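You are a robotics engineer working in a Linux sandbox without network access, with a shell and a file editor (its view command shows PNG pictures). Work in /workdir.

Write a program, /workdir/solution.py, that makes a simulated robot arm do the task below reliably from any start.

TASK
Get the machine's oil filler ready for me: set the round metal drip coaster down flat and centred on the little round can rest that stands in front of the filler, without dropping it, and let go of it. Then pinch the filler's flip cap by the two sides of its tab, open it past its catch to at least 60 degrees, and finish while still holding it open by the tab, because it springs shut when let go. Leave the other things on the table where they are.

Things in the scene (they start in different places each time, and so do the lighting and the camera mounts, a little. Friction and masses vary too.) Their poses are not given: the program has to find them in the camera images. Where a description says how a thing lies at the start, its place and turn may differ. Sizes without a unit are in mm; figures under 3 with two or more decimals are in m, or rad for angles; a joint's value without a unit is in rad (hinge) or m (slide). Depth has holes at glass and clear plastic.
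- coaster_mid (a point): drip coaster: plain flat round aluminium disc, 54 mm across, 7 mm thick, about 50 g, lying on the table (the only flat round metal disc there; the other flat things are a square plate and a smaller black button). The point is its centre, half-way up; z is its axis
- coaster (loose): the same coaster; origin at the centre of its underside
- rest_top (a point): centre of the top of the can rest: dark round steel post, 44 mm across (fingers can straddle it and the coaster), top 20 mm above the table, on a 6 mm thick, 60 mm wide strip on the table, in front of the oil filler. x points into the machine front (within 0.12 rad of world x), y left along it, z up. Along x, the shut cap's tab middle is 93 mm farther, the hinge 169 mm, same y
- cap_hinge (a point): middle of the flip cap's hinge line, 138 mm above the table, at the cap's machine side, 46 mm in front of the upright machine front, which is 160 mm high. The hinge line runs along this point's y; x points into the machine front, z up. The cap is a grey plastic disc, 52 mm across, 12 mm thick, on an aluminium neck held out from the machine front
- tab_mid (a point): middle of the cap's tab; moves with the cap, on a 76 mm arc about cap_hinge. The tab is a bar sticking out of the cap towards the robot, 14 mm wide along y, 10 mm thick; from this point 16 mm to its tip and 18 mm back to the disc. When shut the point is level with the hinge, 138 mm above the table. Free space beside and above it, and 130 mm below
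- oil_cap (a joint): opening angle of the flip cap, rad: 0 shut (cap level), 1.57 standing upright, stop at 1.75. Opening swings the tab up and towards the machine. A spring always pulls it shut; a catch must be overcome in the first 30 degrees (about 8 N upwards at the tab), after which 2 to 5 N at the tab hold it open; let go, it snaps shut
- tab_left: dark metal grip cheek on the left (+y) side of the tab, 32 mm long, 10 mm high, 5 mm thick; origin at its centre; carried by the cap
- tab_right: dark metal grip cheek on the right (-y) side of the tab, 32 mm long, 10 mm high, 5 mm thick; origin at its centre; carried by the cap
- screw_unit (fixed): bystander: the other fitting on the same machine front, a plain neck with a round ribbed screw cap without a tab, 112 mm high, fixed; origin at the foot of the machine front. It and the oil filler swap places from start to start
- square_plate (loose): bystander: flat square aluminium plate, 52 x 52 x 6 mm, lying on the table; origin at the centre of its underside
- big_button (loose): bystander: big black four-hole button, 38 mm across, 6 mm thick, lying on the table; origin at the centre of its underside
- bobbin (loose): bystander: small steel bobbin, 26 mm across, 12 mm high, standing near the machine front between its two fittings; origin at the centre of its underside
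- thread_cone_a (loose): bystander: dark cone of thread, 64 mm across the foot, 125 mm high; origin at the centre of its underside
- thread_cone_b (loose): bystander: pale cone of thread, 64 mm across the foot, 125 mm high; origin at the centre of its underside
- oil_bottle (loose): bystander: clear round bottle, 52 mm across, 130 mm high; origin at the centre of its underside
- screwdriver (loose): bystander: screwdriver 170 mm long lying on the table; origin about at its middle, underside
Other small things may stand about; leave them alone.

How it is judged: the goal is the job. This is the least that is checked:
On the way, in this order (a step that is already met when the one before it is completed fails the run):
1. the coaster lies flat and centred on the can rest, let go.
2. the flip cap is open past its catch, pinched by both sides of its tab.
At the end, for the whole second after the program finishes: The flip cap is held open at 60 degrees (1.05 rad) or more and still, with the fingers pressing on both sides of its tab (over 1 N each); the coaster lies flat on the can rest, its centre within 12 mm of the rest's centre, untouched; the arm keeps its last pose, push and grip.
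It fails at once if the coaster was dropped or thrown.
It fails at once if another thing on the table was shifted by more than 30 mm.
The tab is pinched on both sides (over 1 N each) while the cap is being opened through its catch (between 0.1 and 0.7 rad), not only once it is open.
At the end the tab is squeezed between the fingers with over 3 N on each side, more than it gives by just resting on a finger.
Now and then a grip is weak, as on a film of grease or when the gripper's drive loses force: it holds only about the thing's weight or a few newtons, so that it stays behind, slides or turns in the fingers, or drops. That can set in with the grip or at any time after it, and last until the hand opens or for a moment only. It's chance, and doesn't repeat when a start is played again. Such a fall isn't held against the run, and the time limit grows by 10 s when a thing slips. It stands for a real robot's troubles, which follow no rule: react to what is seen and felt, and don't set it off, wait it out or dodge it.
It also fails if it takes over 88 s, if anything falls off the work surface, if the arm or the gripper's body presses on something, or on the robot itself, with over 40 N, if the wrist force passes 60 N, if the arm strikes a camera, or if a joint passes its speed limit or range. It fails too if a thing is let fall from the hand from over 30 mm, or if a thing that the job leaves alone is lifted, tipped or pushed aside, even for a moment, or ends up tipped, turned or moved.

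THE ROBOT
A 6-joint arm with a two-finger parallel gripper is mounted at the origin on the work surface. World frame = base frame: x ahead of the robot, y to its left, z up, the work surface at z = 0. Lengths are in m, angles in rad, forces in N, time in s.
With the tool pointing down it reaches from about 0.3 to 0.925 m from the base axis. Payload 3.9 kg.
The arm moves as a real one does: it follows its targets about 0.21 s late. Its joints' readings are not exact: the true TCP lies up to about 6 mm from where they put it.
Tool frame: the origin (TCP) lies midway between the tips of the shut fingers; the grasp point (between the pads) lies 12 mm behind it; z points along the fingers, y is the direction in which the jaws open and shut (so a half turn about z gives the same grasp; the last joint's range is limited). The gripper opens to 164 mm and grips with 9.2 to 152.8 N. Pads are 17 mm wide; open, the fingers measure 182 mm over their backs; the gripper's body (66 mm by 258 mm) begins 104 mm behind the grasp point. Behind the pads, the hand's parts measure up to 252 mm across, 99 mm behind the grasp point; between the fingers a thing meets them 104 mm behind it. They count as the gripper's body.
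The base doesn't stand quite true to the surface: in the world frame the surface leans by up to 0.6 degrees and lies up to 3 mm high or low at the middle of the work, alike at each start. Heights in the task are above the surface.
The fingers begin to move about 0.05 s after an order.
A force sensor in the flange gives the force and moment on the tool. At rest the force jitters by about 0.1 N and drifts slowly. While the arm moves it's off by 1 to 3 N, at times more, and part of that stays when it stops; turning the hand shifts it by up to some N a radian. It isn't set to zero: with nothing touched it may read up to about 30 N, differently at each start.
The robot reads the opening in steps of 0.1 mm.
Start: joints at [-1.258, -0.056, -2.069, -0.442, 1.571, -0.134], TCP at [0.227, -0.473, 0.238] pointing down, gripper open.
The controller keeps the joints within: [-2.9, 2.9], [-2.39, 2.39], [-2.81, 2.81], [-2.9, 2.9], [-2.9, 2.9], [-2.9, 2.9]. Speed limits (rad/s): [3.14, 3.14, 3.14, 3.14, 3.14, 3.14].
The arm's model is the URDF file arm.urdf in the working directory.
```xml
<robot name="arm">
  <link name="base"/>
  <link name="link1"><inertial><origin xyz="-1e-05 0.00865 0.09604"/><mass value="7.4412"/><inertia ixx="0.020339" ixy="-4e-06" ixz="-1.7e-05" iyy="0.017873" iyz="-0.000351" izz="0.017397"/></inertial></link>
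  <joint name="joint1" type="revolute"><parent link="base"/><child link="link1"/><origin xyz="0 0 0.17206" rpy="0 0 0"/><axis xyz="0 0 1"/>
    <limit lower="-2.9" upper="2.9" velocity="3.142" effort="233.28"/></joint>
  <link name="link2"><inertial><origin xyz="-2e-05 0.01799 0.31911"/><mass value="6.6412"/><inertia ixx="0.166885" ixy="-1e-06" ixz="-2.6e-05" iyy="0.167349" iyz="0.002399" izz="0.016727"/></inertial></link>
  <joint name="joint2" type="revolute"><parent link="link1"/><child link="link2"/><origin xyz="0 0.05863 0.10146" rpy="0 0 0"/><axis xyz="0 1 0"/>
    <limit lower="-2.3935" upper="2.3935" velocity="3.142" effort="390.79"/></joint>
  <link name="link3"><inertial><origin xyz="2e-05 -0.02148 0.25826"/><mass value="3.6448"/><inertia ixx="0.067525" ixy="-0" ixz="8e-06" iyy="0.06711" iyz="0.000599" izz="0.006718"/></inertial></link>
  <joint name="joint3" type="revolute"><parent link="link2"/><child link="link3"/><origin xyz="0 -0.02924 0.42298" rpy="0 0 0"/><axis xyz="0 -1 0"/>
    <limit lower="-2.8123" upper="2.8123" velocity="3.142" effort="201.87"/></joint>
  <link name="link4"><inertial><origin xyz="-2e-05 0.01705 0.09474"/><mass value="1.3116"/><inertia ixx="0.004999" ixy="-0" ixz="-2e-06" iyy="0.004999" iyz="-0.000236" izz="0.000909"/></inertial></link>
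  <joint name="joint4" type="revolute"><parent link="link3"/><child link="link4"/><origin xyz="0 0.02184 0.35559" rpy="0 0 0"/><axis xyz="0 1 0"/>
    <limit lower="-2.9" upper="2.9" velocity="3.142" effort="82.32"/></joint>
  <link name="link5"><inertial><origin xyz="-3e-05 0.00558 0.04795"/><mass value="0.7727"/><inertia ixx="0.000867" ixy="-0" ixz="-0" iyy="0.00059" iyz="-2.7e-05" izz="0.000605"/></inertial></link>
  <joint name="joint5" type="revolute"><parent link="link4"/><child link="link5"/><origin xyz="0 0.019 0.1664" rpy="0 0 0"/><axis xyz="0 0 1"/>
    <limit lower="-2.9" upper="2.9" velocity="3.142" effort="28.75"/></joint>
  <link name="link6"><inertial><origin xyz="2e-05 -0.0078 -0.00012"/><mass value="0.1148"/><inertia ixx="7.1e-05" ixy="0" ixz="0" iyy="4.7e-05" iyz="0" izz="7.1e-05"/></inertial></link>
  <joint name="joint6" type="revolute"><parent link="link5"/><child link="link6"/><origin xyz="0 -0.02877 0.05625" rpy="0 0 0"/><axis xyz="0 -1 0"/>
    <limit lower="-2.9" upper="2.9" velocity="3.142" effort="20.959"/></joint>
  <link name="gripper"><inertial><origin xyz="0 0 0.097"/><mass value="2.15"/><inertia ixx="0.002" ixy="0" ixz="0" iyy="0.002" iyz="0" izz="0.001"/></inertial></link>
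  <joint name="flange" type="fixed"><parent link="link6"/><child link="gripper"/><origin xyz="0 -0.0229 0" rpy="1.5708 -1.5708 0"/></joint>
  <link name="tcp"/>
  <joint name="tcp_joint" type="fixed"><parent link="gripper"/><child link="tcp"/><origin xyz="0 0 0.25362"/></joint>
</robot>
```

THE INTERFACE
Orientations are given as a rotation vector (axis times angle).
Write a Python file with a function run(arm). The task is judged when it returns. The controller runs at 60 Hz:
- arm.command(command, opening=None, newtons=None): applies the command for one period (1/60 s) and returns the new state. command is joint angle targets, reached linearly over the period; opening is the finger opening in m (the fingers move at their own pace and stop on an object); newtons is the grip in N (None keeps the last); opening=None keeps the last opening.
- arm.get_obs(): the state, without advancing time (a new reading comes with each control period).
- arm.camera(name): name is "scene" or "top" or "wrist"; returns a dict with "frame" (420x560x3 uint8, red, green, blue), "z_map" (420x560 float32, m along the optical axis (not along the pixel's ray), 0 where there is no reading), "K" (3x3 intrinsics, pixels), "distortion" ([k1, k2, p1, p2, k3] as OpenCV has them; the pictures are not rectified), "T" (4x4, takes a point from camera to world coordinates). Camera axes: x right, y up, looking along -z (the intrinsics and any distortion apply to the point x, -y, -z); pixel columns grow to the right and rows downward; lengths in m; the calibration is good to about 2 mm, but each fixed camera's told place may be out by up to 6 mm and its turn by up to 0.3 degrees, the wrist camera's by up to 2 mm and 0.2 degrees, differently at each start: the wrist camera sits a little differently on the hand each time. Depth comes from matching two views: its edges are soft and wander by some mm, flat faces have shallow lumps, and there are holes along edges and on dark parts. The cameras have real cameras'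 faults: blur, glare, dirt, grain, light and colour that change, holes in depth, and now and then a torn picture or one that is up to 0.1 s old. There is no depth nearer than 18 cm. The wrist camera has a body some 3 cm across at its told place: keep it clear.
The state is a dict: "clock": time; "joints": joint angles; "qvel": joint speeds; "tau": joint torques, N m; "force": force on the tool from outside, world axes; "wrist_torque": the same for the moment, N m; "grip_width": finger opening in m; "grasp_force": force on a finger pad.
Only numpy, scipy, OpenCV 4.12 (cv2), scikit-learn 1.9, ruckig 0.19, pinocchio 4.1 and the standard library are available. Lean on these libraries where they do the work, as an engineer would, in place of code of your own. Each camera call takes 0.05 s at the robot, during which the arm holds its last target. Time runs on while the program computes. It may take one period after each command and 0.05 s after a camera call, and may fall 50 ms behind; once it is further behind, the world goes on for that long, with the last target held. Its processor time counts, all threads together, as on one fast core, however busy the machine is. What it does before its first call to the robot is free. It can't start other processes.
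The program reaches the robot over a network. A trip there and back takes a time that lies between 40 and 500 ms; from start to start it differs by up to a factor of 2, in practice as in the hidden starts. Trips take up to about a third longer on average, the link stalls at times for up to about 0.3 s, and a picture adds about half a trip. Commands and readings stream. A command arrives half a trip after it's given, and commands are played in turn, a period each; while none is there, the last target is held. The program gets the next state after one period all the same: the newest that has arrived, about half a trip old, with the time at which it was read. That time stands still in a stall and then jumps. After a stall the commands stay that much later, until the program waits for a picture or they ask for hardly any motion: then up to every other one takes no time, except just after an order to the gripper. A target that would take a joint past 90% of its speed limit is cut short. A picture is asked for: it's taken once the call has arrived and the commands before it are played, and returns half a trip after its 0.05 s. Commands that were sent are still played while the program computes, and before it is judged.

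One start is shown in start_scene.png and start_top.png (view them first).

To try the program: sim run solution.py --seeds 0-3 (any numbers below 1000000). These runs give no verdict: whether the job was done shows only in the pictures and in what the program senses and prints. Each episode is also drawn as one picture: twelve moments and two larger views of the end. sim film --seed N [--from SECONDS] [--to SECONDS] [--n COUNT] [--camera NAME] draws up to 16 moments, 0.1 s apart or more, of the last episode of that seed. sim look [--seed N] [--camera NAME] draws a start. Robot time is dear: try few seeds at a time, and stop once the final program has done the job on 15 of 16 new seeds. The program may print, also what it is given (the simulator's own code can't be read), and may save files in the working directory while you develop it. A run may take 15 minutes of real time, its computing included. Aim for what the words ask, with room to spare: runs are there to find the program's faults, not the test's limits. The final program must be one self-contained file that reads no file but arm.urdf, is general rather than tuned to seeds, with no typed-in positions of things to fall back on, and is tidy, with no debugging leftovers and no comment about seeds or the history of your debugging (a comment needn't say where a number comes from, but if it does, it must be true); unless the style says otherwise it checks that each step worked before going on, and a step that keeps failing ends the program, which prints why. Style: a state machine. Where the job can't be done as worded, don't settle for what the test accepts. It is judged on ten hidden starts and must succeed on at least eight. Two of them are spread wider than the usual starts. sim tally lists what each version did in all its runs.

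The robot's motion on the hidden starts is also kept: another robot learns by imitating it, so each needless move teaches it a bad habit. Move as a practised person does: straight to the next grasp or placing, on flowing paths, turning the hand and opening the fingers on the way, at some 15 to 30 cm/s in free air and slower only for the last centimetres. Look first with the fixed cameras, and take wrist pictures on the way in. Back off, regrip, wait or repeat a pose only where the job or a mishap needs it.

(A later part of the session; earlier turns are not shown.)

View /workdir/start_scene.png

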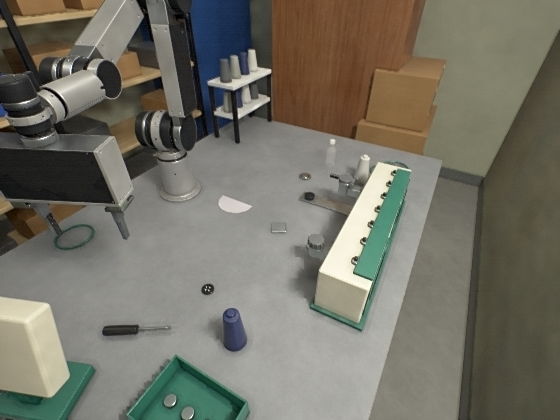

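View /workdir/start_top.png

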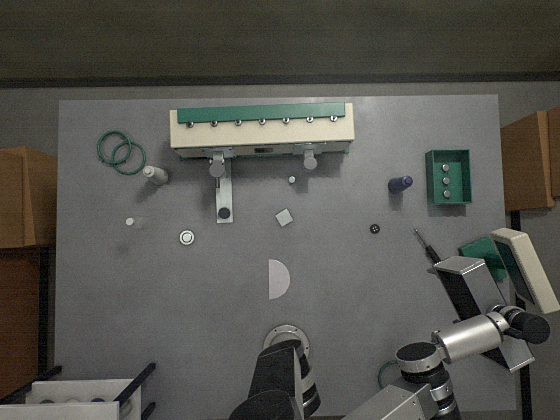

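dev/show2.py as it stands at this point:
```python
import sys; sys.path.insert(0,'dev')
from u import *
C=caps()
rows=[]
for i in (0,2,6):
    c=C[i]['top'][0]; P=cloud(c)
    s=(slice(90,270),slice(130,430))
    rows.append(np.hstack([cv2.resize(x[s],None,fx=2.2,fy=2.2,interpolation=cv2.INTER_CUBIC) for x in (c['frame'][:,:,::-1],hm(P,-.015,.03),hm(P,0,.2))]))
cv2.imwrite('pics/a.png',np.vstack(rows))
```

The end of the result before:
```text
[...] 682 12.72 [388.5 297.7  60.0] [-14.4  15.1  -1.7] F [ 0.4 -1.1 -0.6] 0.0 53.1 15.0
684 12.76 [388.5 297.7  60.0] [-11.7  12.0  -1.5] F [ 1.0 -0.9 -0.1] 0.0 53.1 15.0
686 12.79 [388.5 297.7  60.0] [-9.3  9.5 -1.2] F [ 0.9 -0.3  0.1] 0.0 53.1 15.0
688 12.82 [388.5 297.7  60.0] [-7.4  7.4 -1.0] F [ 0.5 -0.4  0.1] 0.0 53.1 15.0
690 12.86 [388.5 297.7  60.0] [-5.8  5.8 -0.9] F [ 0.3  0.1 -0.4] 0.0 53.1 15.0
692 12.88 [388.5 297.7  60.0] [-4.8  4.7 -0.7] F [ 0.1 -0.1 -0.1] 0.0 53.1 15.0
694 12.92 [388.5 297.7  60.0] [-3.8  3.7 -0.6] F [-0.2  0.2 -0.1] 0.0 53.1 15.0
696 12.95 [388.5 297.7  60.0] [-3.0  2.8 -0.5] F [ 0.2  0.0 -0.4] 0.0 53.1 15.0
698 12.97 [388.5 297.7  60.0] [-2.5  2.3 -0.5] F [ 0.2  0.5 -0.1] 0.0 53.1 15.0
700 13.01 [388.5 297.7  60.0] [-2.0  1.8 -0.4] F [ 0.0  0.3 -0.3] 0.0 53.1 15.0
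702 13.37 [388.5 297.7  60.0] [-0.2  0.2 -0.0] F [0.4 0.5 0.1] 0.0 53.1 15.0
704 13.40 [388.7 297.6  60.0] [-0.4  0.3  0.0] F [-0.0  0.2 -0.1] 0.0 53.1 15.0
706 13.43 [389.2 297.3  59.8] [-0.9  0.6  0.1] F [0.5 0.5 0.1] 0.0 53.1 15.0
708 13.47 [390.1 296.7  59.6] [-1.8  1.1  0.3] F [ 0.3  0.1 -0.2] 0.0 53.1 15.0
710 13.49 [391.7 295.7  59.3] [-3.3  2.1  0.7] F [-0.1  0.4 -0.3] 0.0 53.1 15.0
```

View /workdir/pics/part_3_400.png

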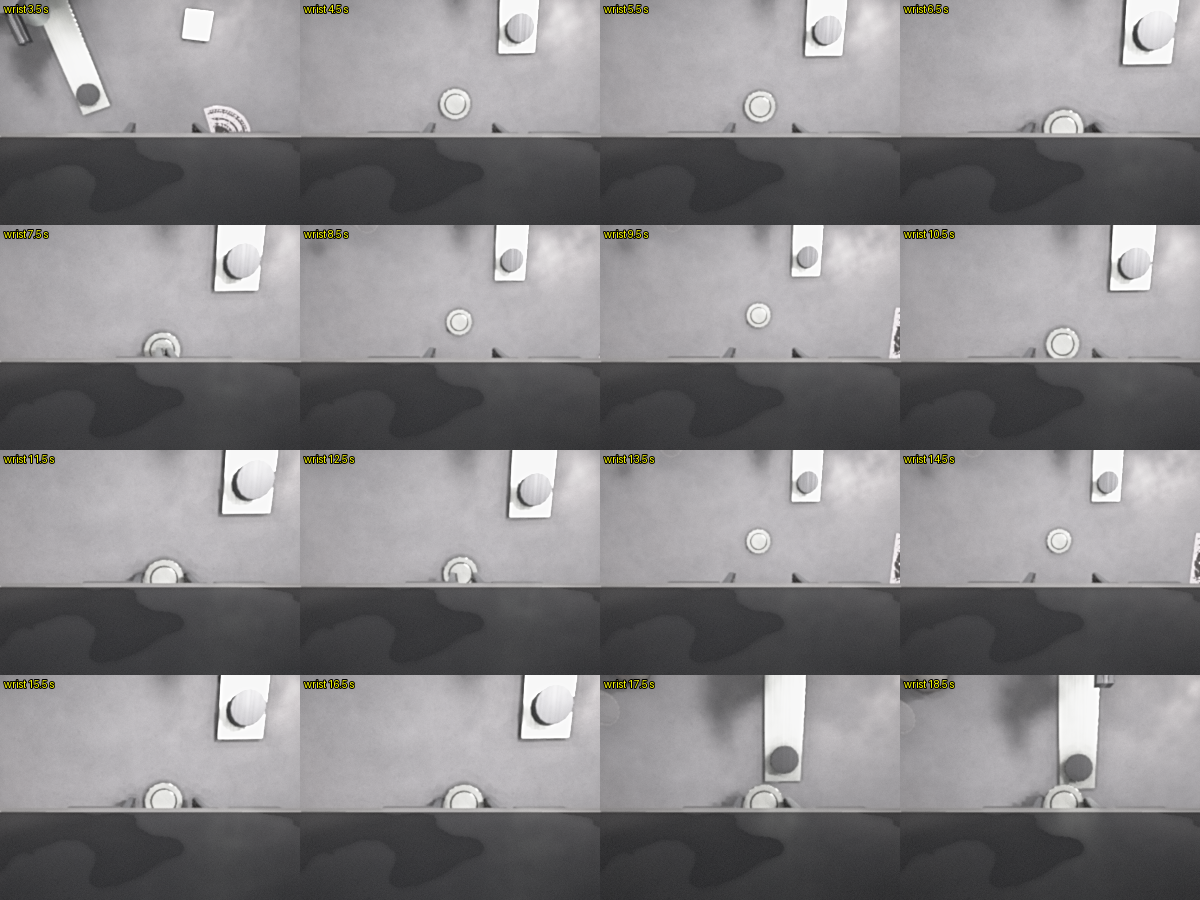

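```bash
cd /workdir && sim run solution.py --seeds 404-407 2>&1 | tail -40
cat > dev/m.py <<'E'
import sys,glob,cv2,numpy as np,os
rows=[]
for s in sys.argv[1:]:
    f=max(glob.glob(f'pics/film_*_{s}.png'),key=os.path.getmtime); im=cv2.imread(f)
    a=cv2.resize(im[:225,:300],(520,390),interpolation=cv2.INTER_CUBIC); b=cv2.resize(im[450:675,900:],(520,390),interpolation=cv2.INTER_CUBIC); c=cv2.resize(im[675:,:600],(520,390))
    cv2.putText(a,s,(400,30),0,1,(0,255,255),2); rows.append(np.hstack([a,b,c]))
cv2.imwrite('pics/a.png',np.vstack(rows))
E
python dev/m.py 401 402 403; cp pics/a.png pics/b.png; python dev/m.py 404 405 406 407
```

View /workdir/pics/b.png

View /workdir/pics/a.png

```text
seed 404: ran (16.21 s, 0.18 s of it while the program computed)
  peaks (forces smoothed over 0.04 s; joint_speed as a share of its limit): {'wrist_N': 15.93, 'joint_speed': 0.26}
  printed:
    The coaster lies on the rest, 1.0 mm off centre.
    Done: holding the cap open at 78 degrees.
seed 405: ran (17.12 s, 0.17 s of it while the program computed)
  peaks (forces smoothed over 0.04 s; joint_speed as a share of its limit): {'wrist_N': 14.52, 'joint_speed': 0.29}
  printed:
    The coaster lies on the rest, 1.6 mm off centre.
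    Done: holding the cap open at 78 degrees.
seed 406: ran (17.42 s, 0.18 s of it while the program computed)
  peaks (forces smoothed over 0.04 s; joint_speed as a share of its limit): {'wrist_N': 14.26, 'joint_speed': 0.51}
  printed:
    The coaster lies on the rest, 1.1 mm off centre.
    Done: holding the cap open at 78 degrees.
seed 407: ran (17.19 s, 0.19 s of it while the program computed)
  peaks (forces smoothed over 0.04 s; joint_speed as a share of its limit): {'wrist_N': 14.52, 'joint_speed': 0.28}
  printed:
    The coaster lies on the rest, 1.0 mm off centre.
    Done: holding the cap open at 79 degrees.
seed 404 drawn, picture: /workdir/pics/film_70_404.png
seed 405 drawn, picture: /workdir/pics/film_70_405.png
seed 406 drawn, picture: /workdir/pics/film_70_406.png
seed 407 drawn, picture: /workdir/pics/film_70_407.png
4 run
```

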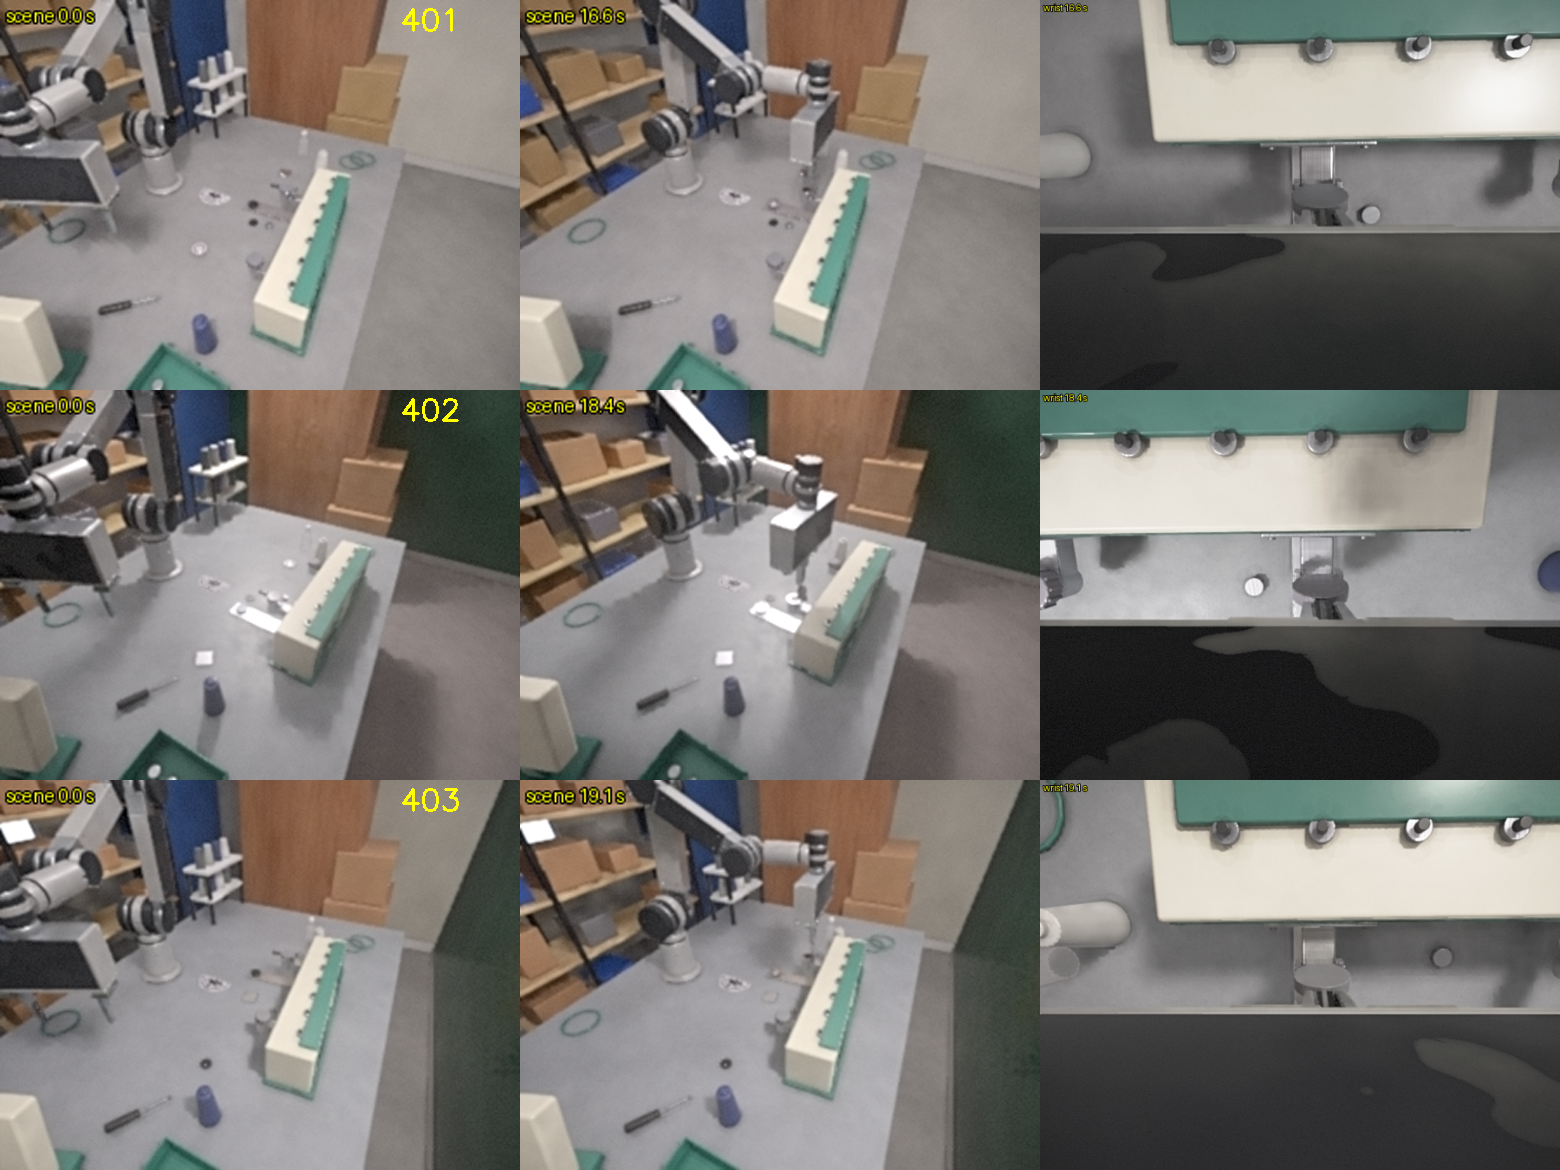

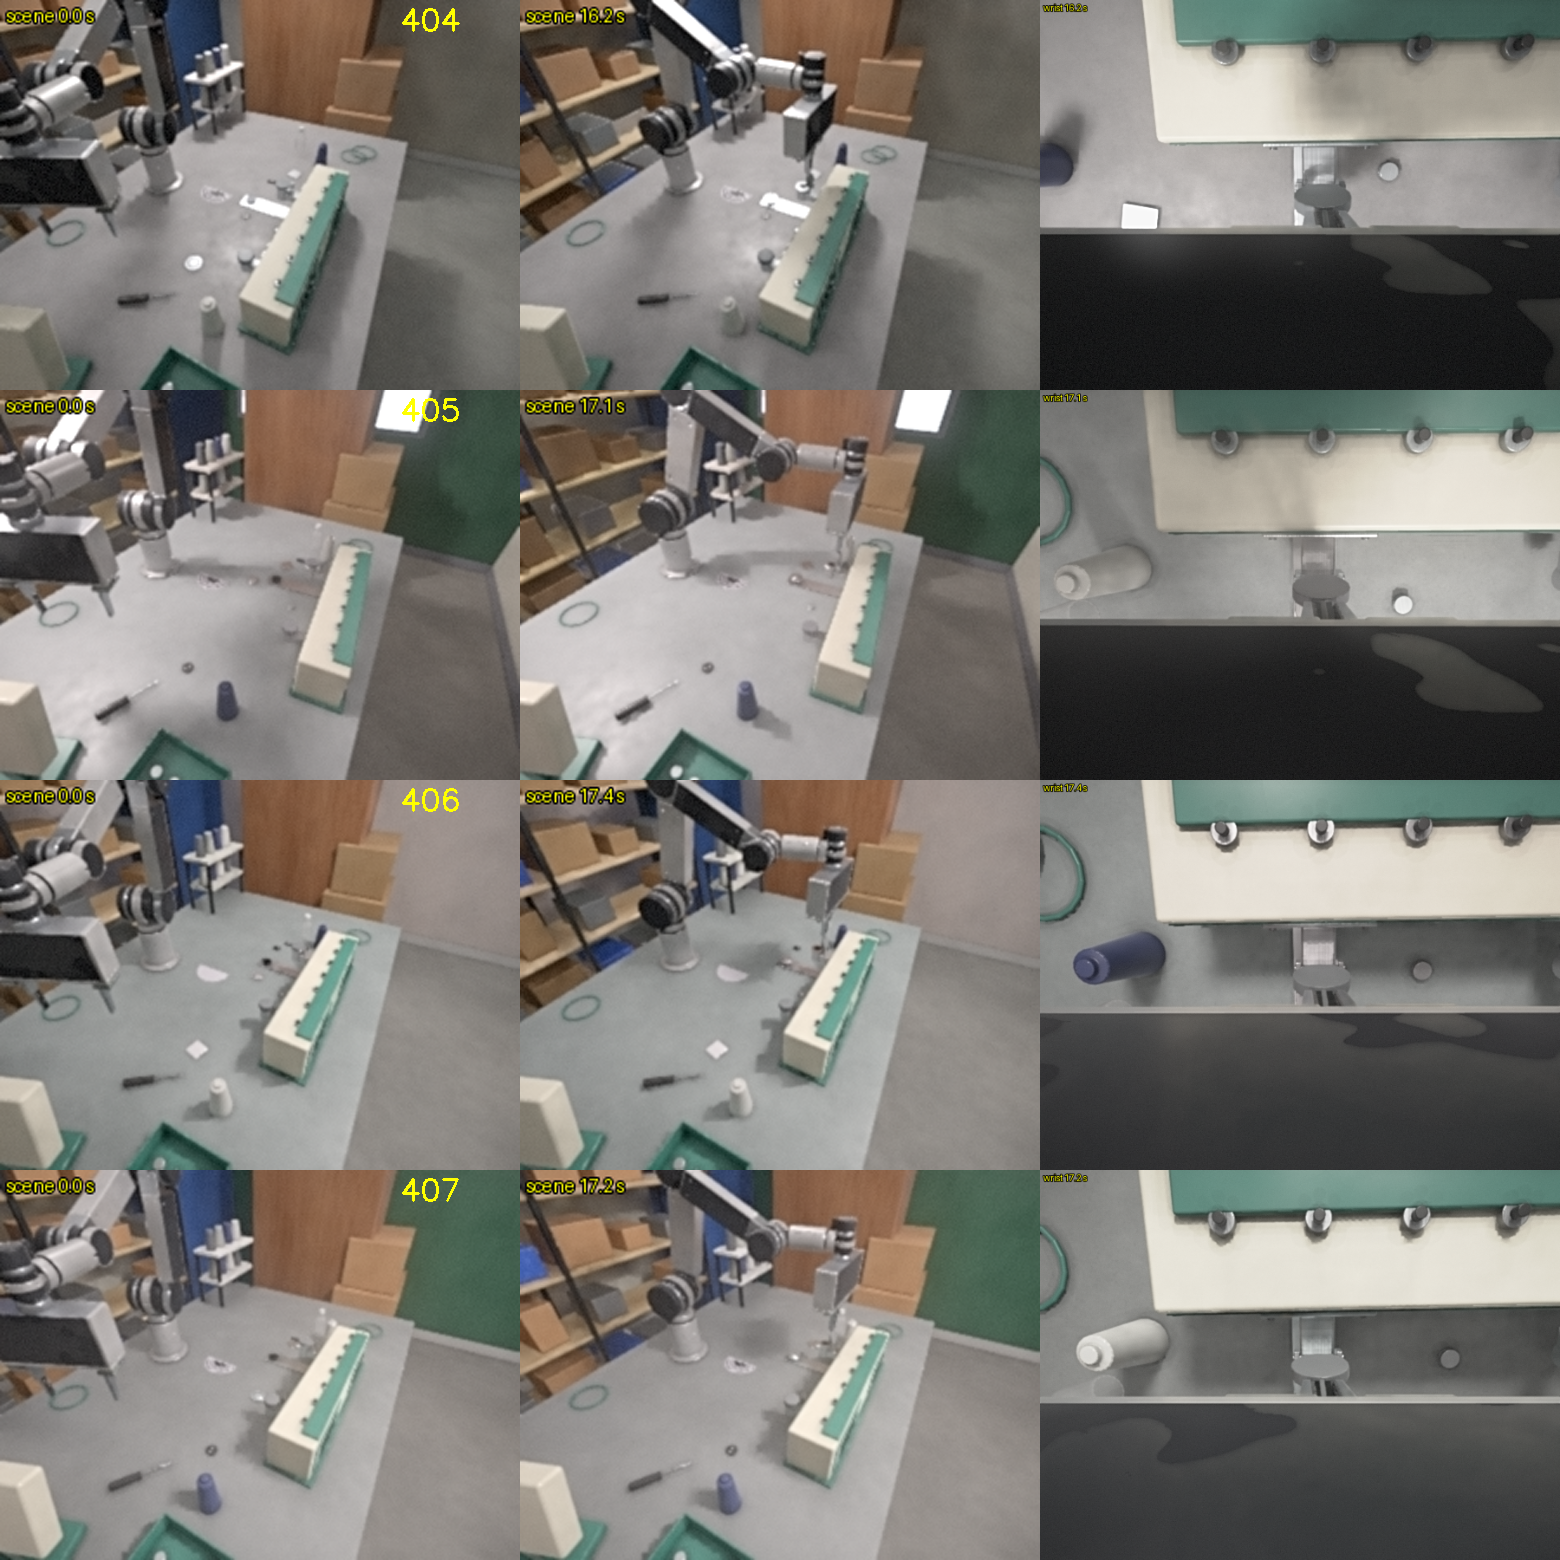

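```bash
cd /workdir && sim run solution.py --seeds 408-411 2>&1 | tail -40; python dev/m.py 408 409 410 411
```

View /workdir/pics/a.png

```text
seed 408: ran (15.72 s, 0.23 s of it while the program computed)
  peaks (forces smoothed over 0.04 s; joint_speed as a share of its limit): {'wrist_N': 22.41, 'joint_speed': 0.29}
  printed:
    The coaster lies on the rest, 1.5 mm off centre.
    Done: holding the cap open at 77 degrees.
seed 409: ran (19.91 s, 0.22 s of it while the program computed)
  peaks (forces smoothed over 0.04 s; joint_speed as a share of its limit): {'wrist_N': 26.72, 'joint_speed': 0.29}
  printed:
    The coaster lies on the rest, 1.6 mm off centre.
    Done: holding the cap open at 76 degrees.
seed 410: ran (17.18 s, 0.23 s of it while the program computed)
  peaks (forces smoothed over 0.04 s; joint_speed as a share of its limit): {'wrist_N': 14.97, 'joint_speed': 0.29}
  printed:
    The coaster lies on the rest, 1.1 mm off centre.
    Done: holding the cap open at 75 degrees.
seed 411: ran (19.27 s, 0.24 s of it while the program computed)
  peaks (forces smoothed over 0.04 s; joint_speed as a share of its limit): {'wrist_N': 25.71, 'joint_speed': 0.24}
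  printed:
    The coaster lies on the rest, 1.0 mm off centre.
    Done: holding the cap open at 76 degrees.
seed 408 drawn, picture: /workdir/pics/film_74_408.png
seed 409 drawn, picture: /workdir/pics/film_74_409.png
seed 410 drawn, picture: /workdir/pics/film_74_410.png
seed 411 drawn, picture: /workdir/pics/film_74_411.png
4 run
```

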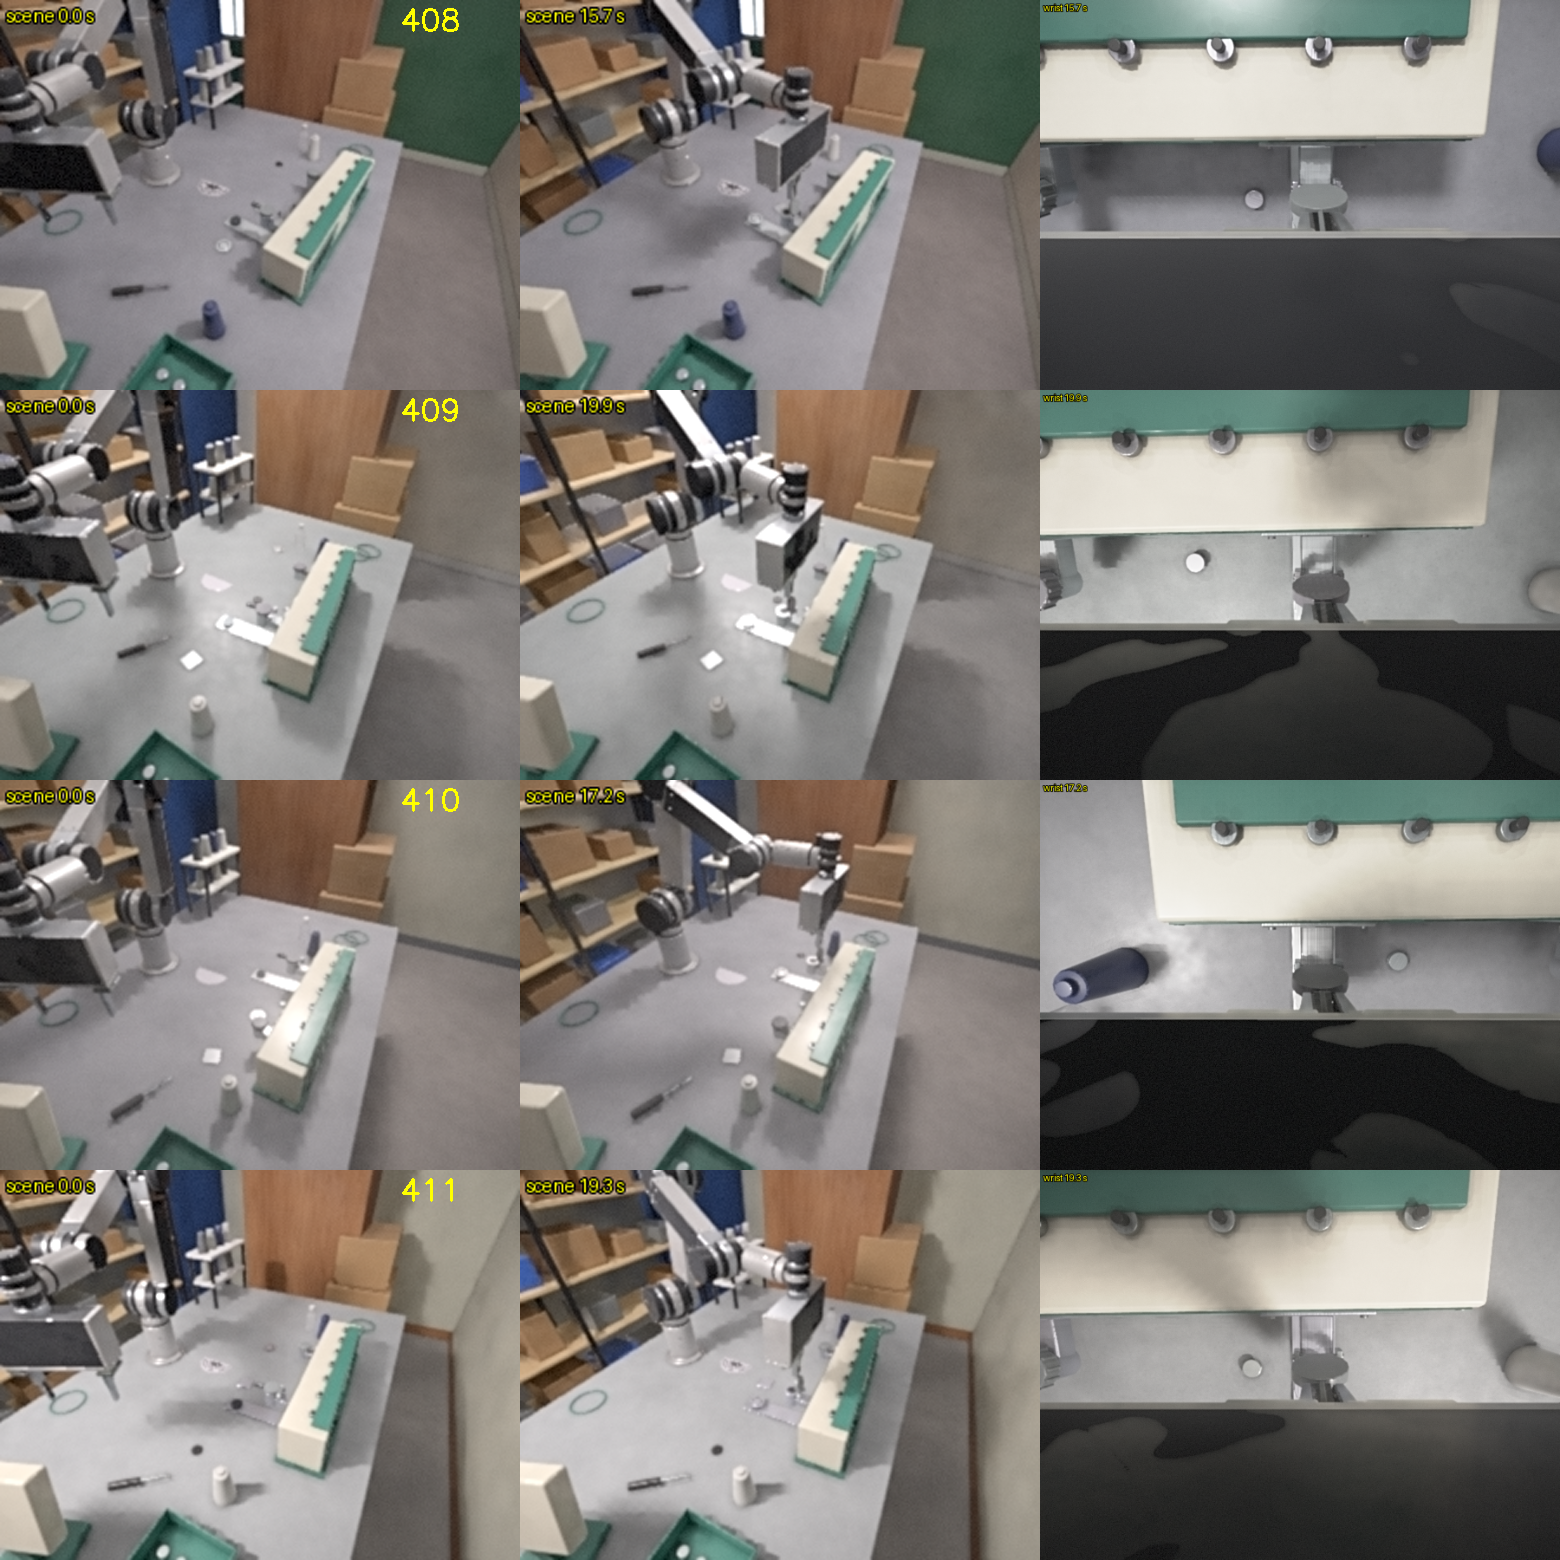

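```bash
cd /workdir && sim run solution.py --seeds 412-415 2>&1 | tail -40; python dev/m.py 412 413 414 415; md5sum solution.py; sim tally 2>&1 | tail -60
```

View /workdir/pics/a.png

```text
seed 412: ran (16.26 s, 0.21 s of it while the program computed)
  peaks (forces smoothed over 0.04 s; joint_speed as a share of its limit): {'wrist_N': 13.51, 'joint_speed': 0.33}
  printed:
    The coaster lies on the rest, 1.0 mm off centre.
    Done: holding the cap open at 77 degrees.
seed 413: ran (17.92 s, 0.2 s of it while the program computed)
  peaks (forces smoothed over 0.04 s; joint_speed as a share of its limit): {'wrist_N': 24.56, 'joint_speed': 0.51}
  printed:
    The coaster lies on the rest, 1.4 mm off centre.
    Done: holding the cap open at 76 degrees.
seed 414: ran (17.62 s, 0.23 s of it while the program computed)
  peaks (forces smoothed over 0.04 s; joint_speed as a share of its limit): {'wrist_N': 15.91, 'joint_speed': 0.28}
  printed:
    The coaster lies on the rest, 1.1 mm off centre.
    Done: holding the cap open at 78 degrees.
seed 415: ran (17.88 s, 0.23 s of it while the program computed)
  peaks (forces smoothed over 0.04 s; joint_speed as a share of its limit): {'wrist_N': 18.07, 'joint_speed': 0.27}
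  printed:
    The coaster lies on the rest, 1.4 mm off centre.
    Done: holding the cap open at 77 degrees.
seed 412 drawn, picture: /workdir/pics/film_78_412.png
seed 413 drawn, picture: /workdir/pics/film_78_413.png
seed 414 drawn, picture: /workdir/pics/film_78_414.png
seed 415 drawn, picture: /workdir/pics/film_78_415.png
4 run
8f57cb3819d114c02e28fa493d729bf8  solution.py
versions 1-3: 9 runs
version 4, dev/w.py: 5 runs, on seeds 0-4; peak wrist force 23 N, highest fall 0 mm, largest shift of a thing to be left alone 0 mm
version 5, dev/f.py: 2 runs, on seeds 5-6; peak wrist force 23 N, highest fall 0 mm, largest shift of a thing to be left alone 0 mm
version 6, dev/f2.py: 3 runs, on seeds 1-2,7; peak wrist force 23 N, highest fall 22 mm, largest shift of a thing to be left alone 0 mm
version 7, dev/f3.py: 1 runs, on seeds 3; peak wrist force 25 N, highest fall 5 mm, largest shift of a thing to be left alone 0 mm
version 8, dev/cap2.py: 16 runs, on seeds 104,106,110-111,115,118-119,126,131,133,135,139-140,143-144,146; peak wrist force 0 N, highest fall 0 mm, largest shift of a thing to be left alone 0 mm
version 9, dev/w.py: 9 runs, on seeds 118-119,140,143,146,203,304,400; peak wrist force 32 N, highest fall 0 mm, largest shift of a thing to be left alone 0 mm
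version 10, dev/near.py: 1 runs, on seeds 6; peak wrist force 16 N, highest fall 0 mm, largest shift of a thing to be left alone 0 mm
version 11, dev/near.py: 3 runs, on seeds 6-7; peak wrist force 23 N, highest fall 4 mm, largest shift of a thing to be left alone 0 mm
version 12, solution.py: 4 runs, on seeds 200-203; peak wrist force 32 N, highest fall 0 mm, largest shift of a thing to be left alone 0 mm
version 13, solution.py: 8 runs, on seeds 300-307; peak wrist force 22 N, highest fall 0 mm, largest shift of a thing to be left alone 0 mm
version 14, dev/f4.py: 1 runs, on seeds 304; peak wrist force 31 N, highest fall 0 mm, largest shift of a thing to be left alone 0 mm
version 15, solution.py as it stands: 16 runs, on seeds 400-415; peak wrist force 27 N, highest fall 0 mm, largest shift of a thing to be left alone 0 mm
```

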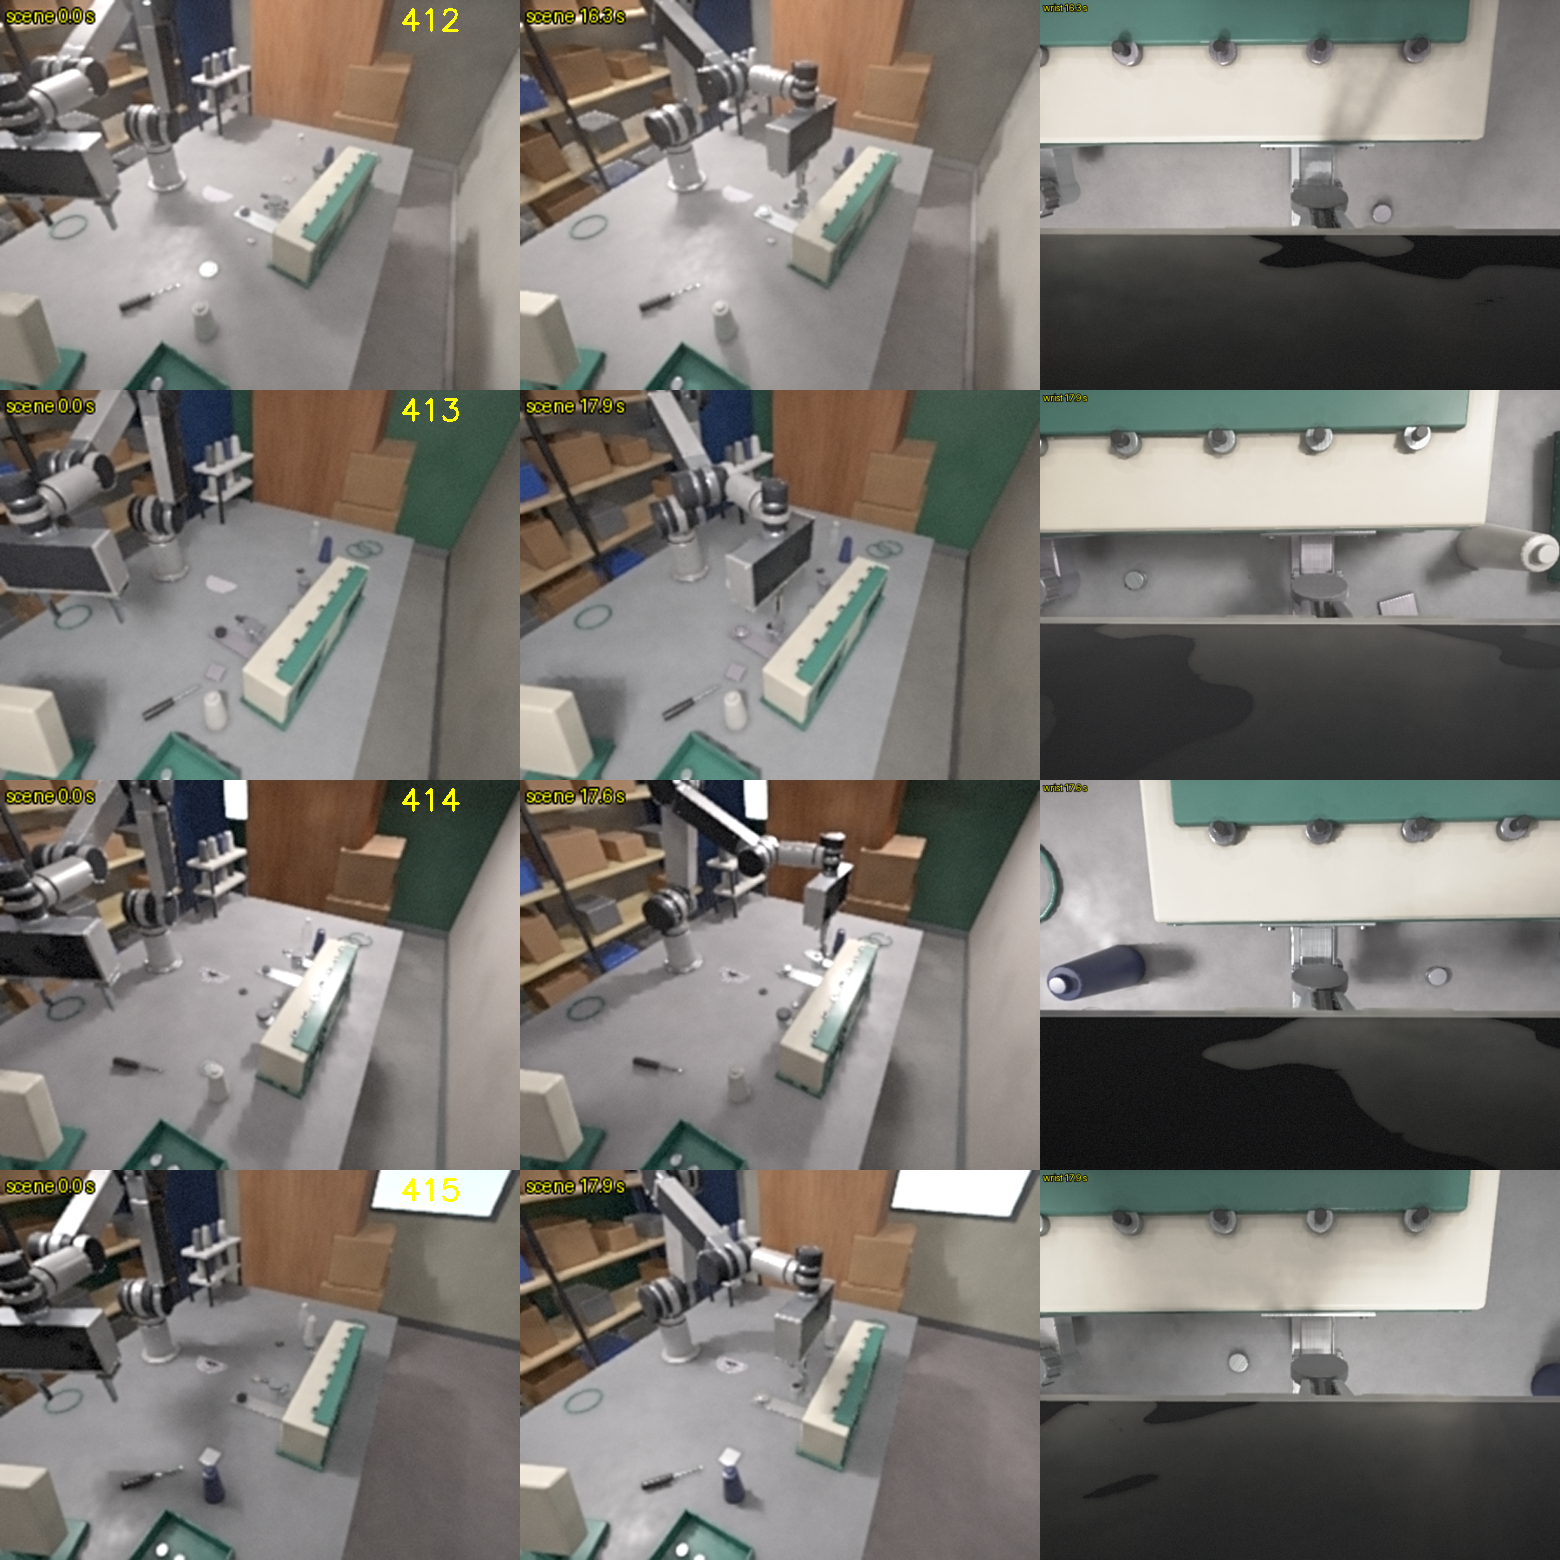

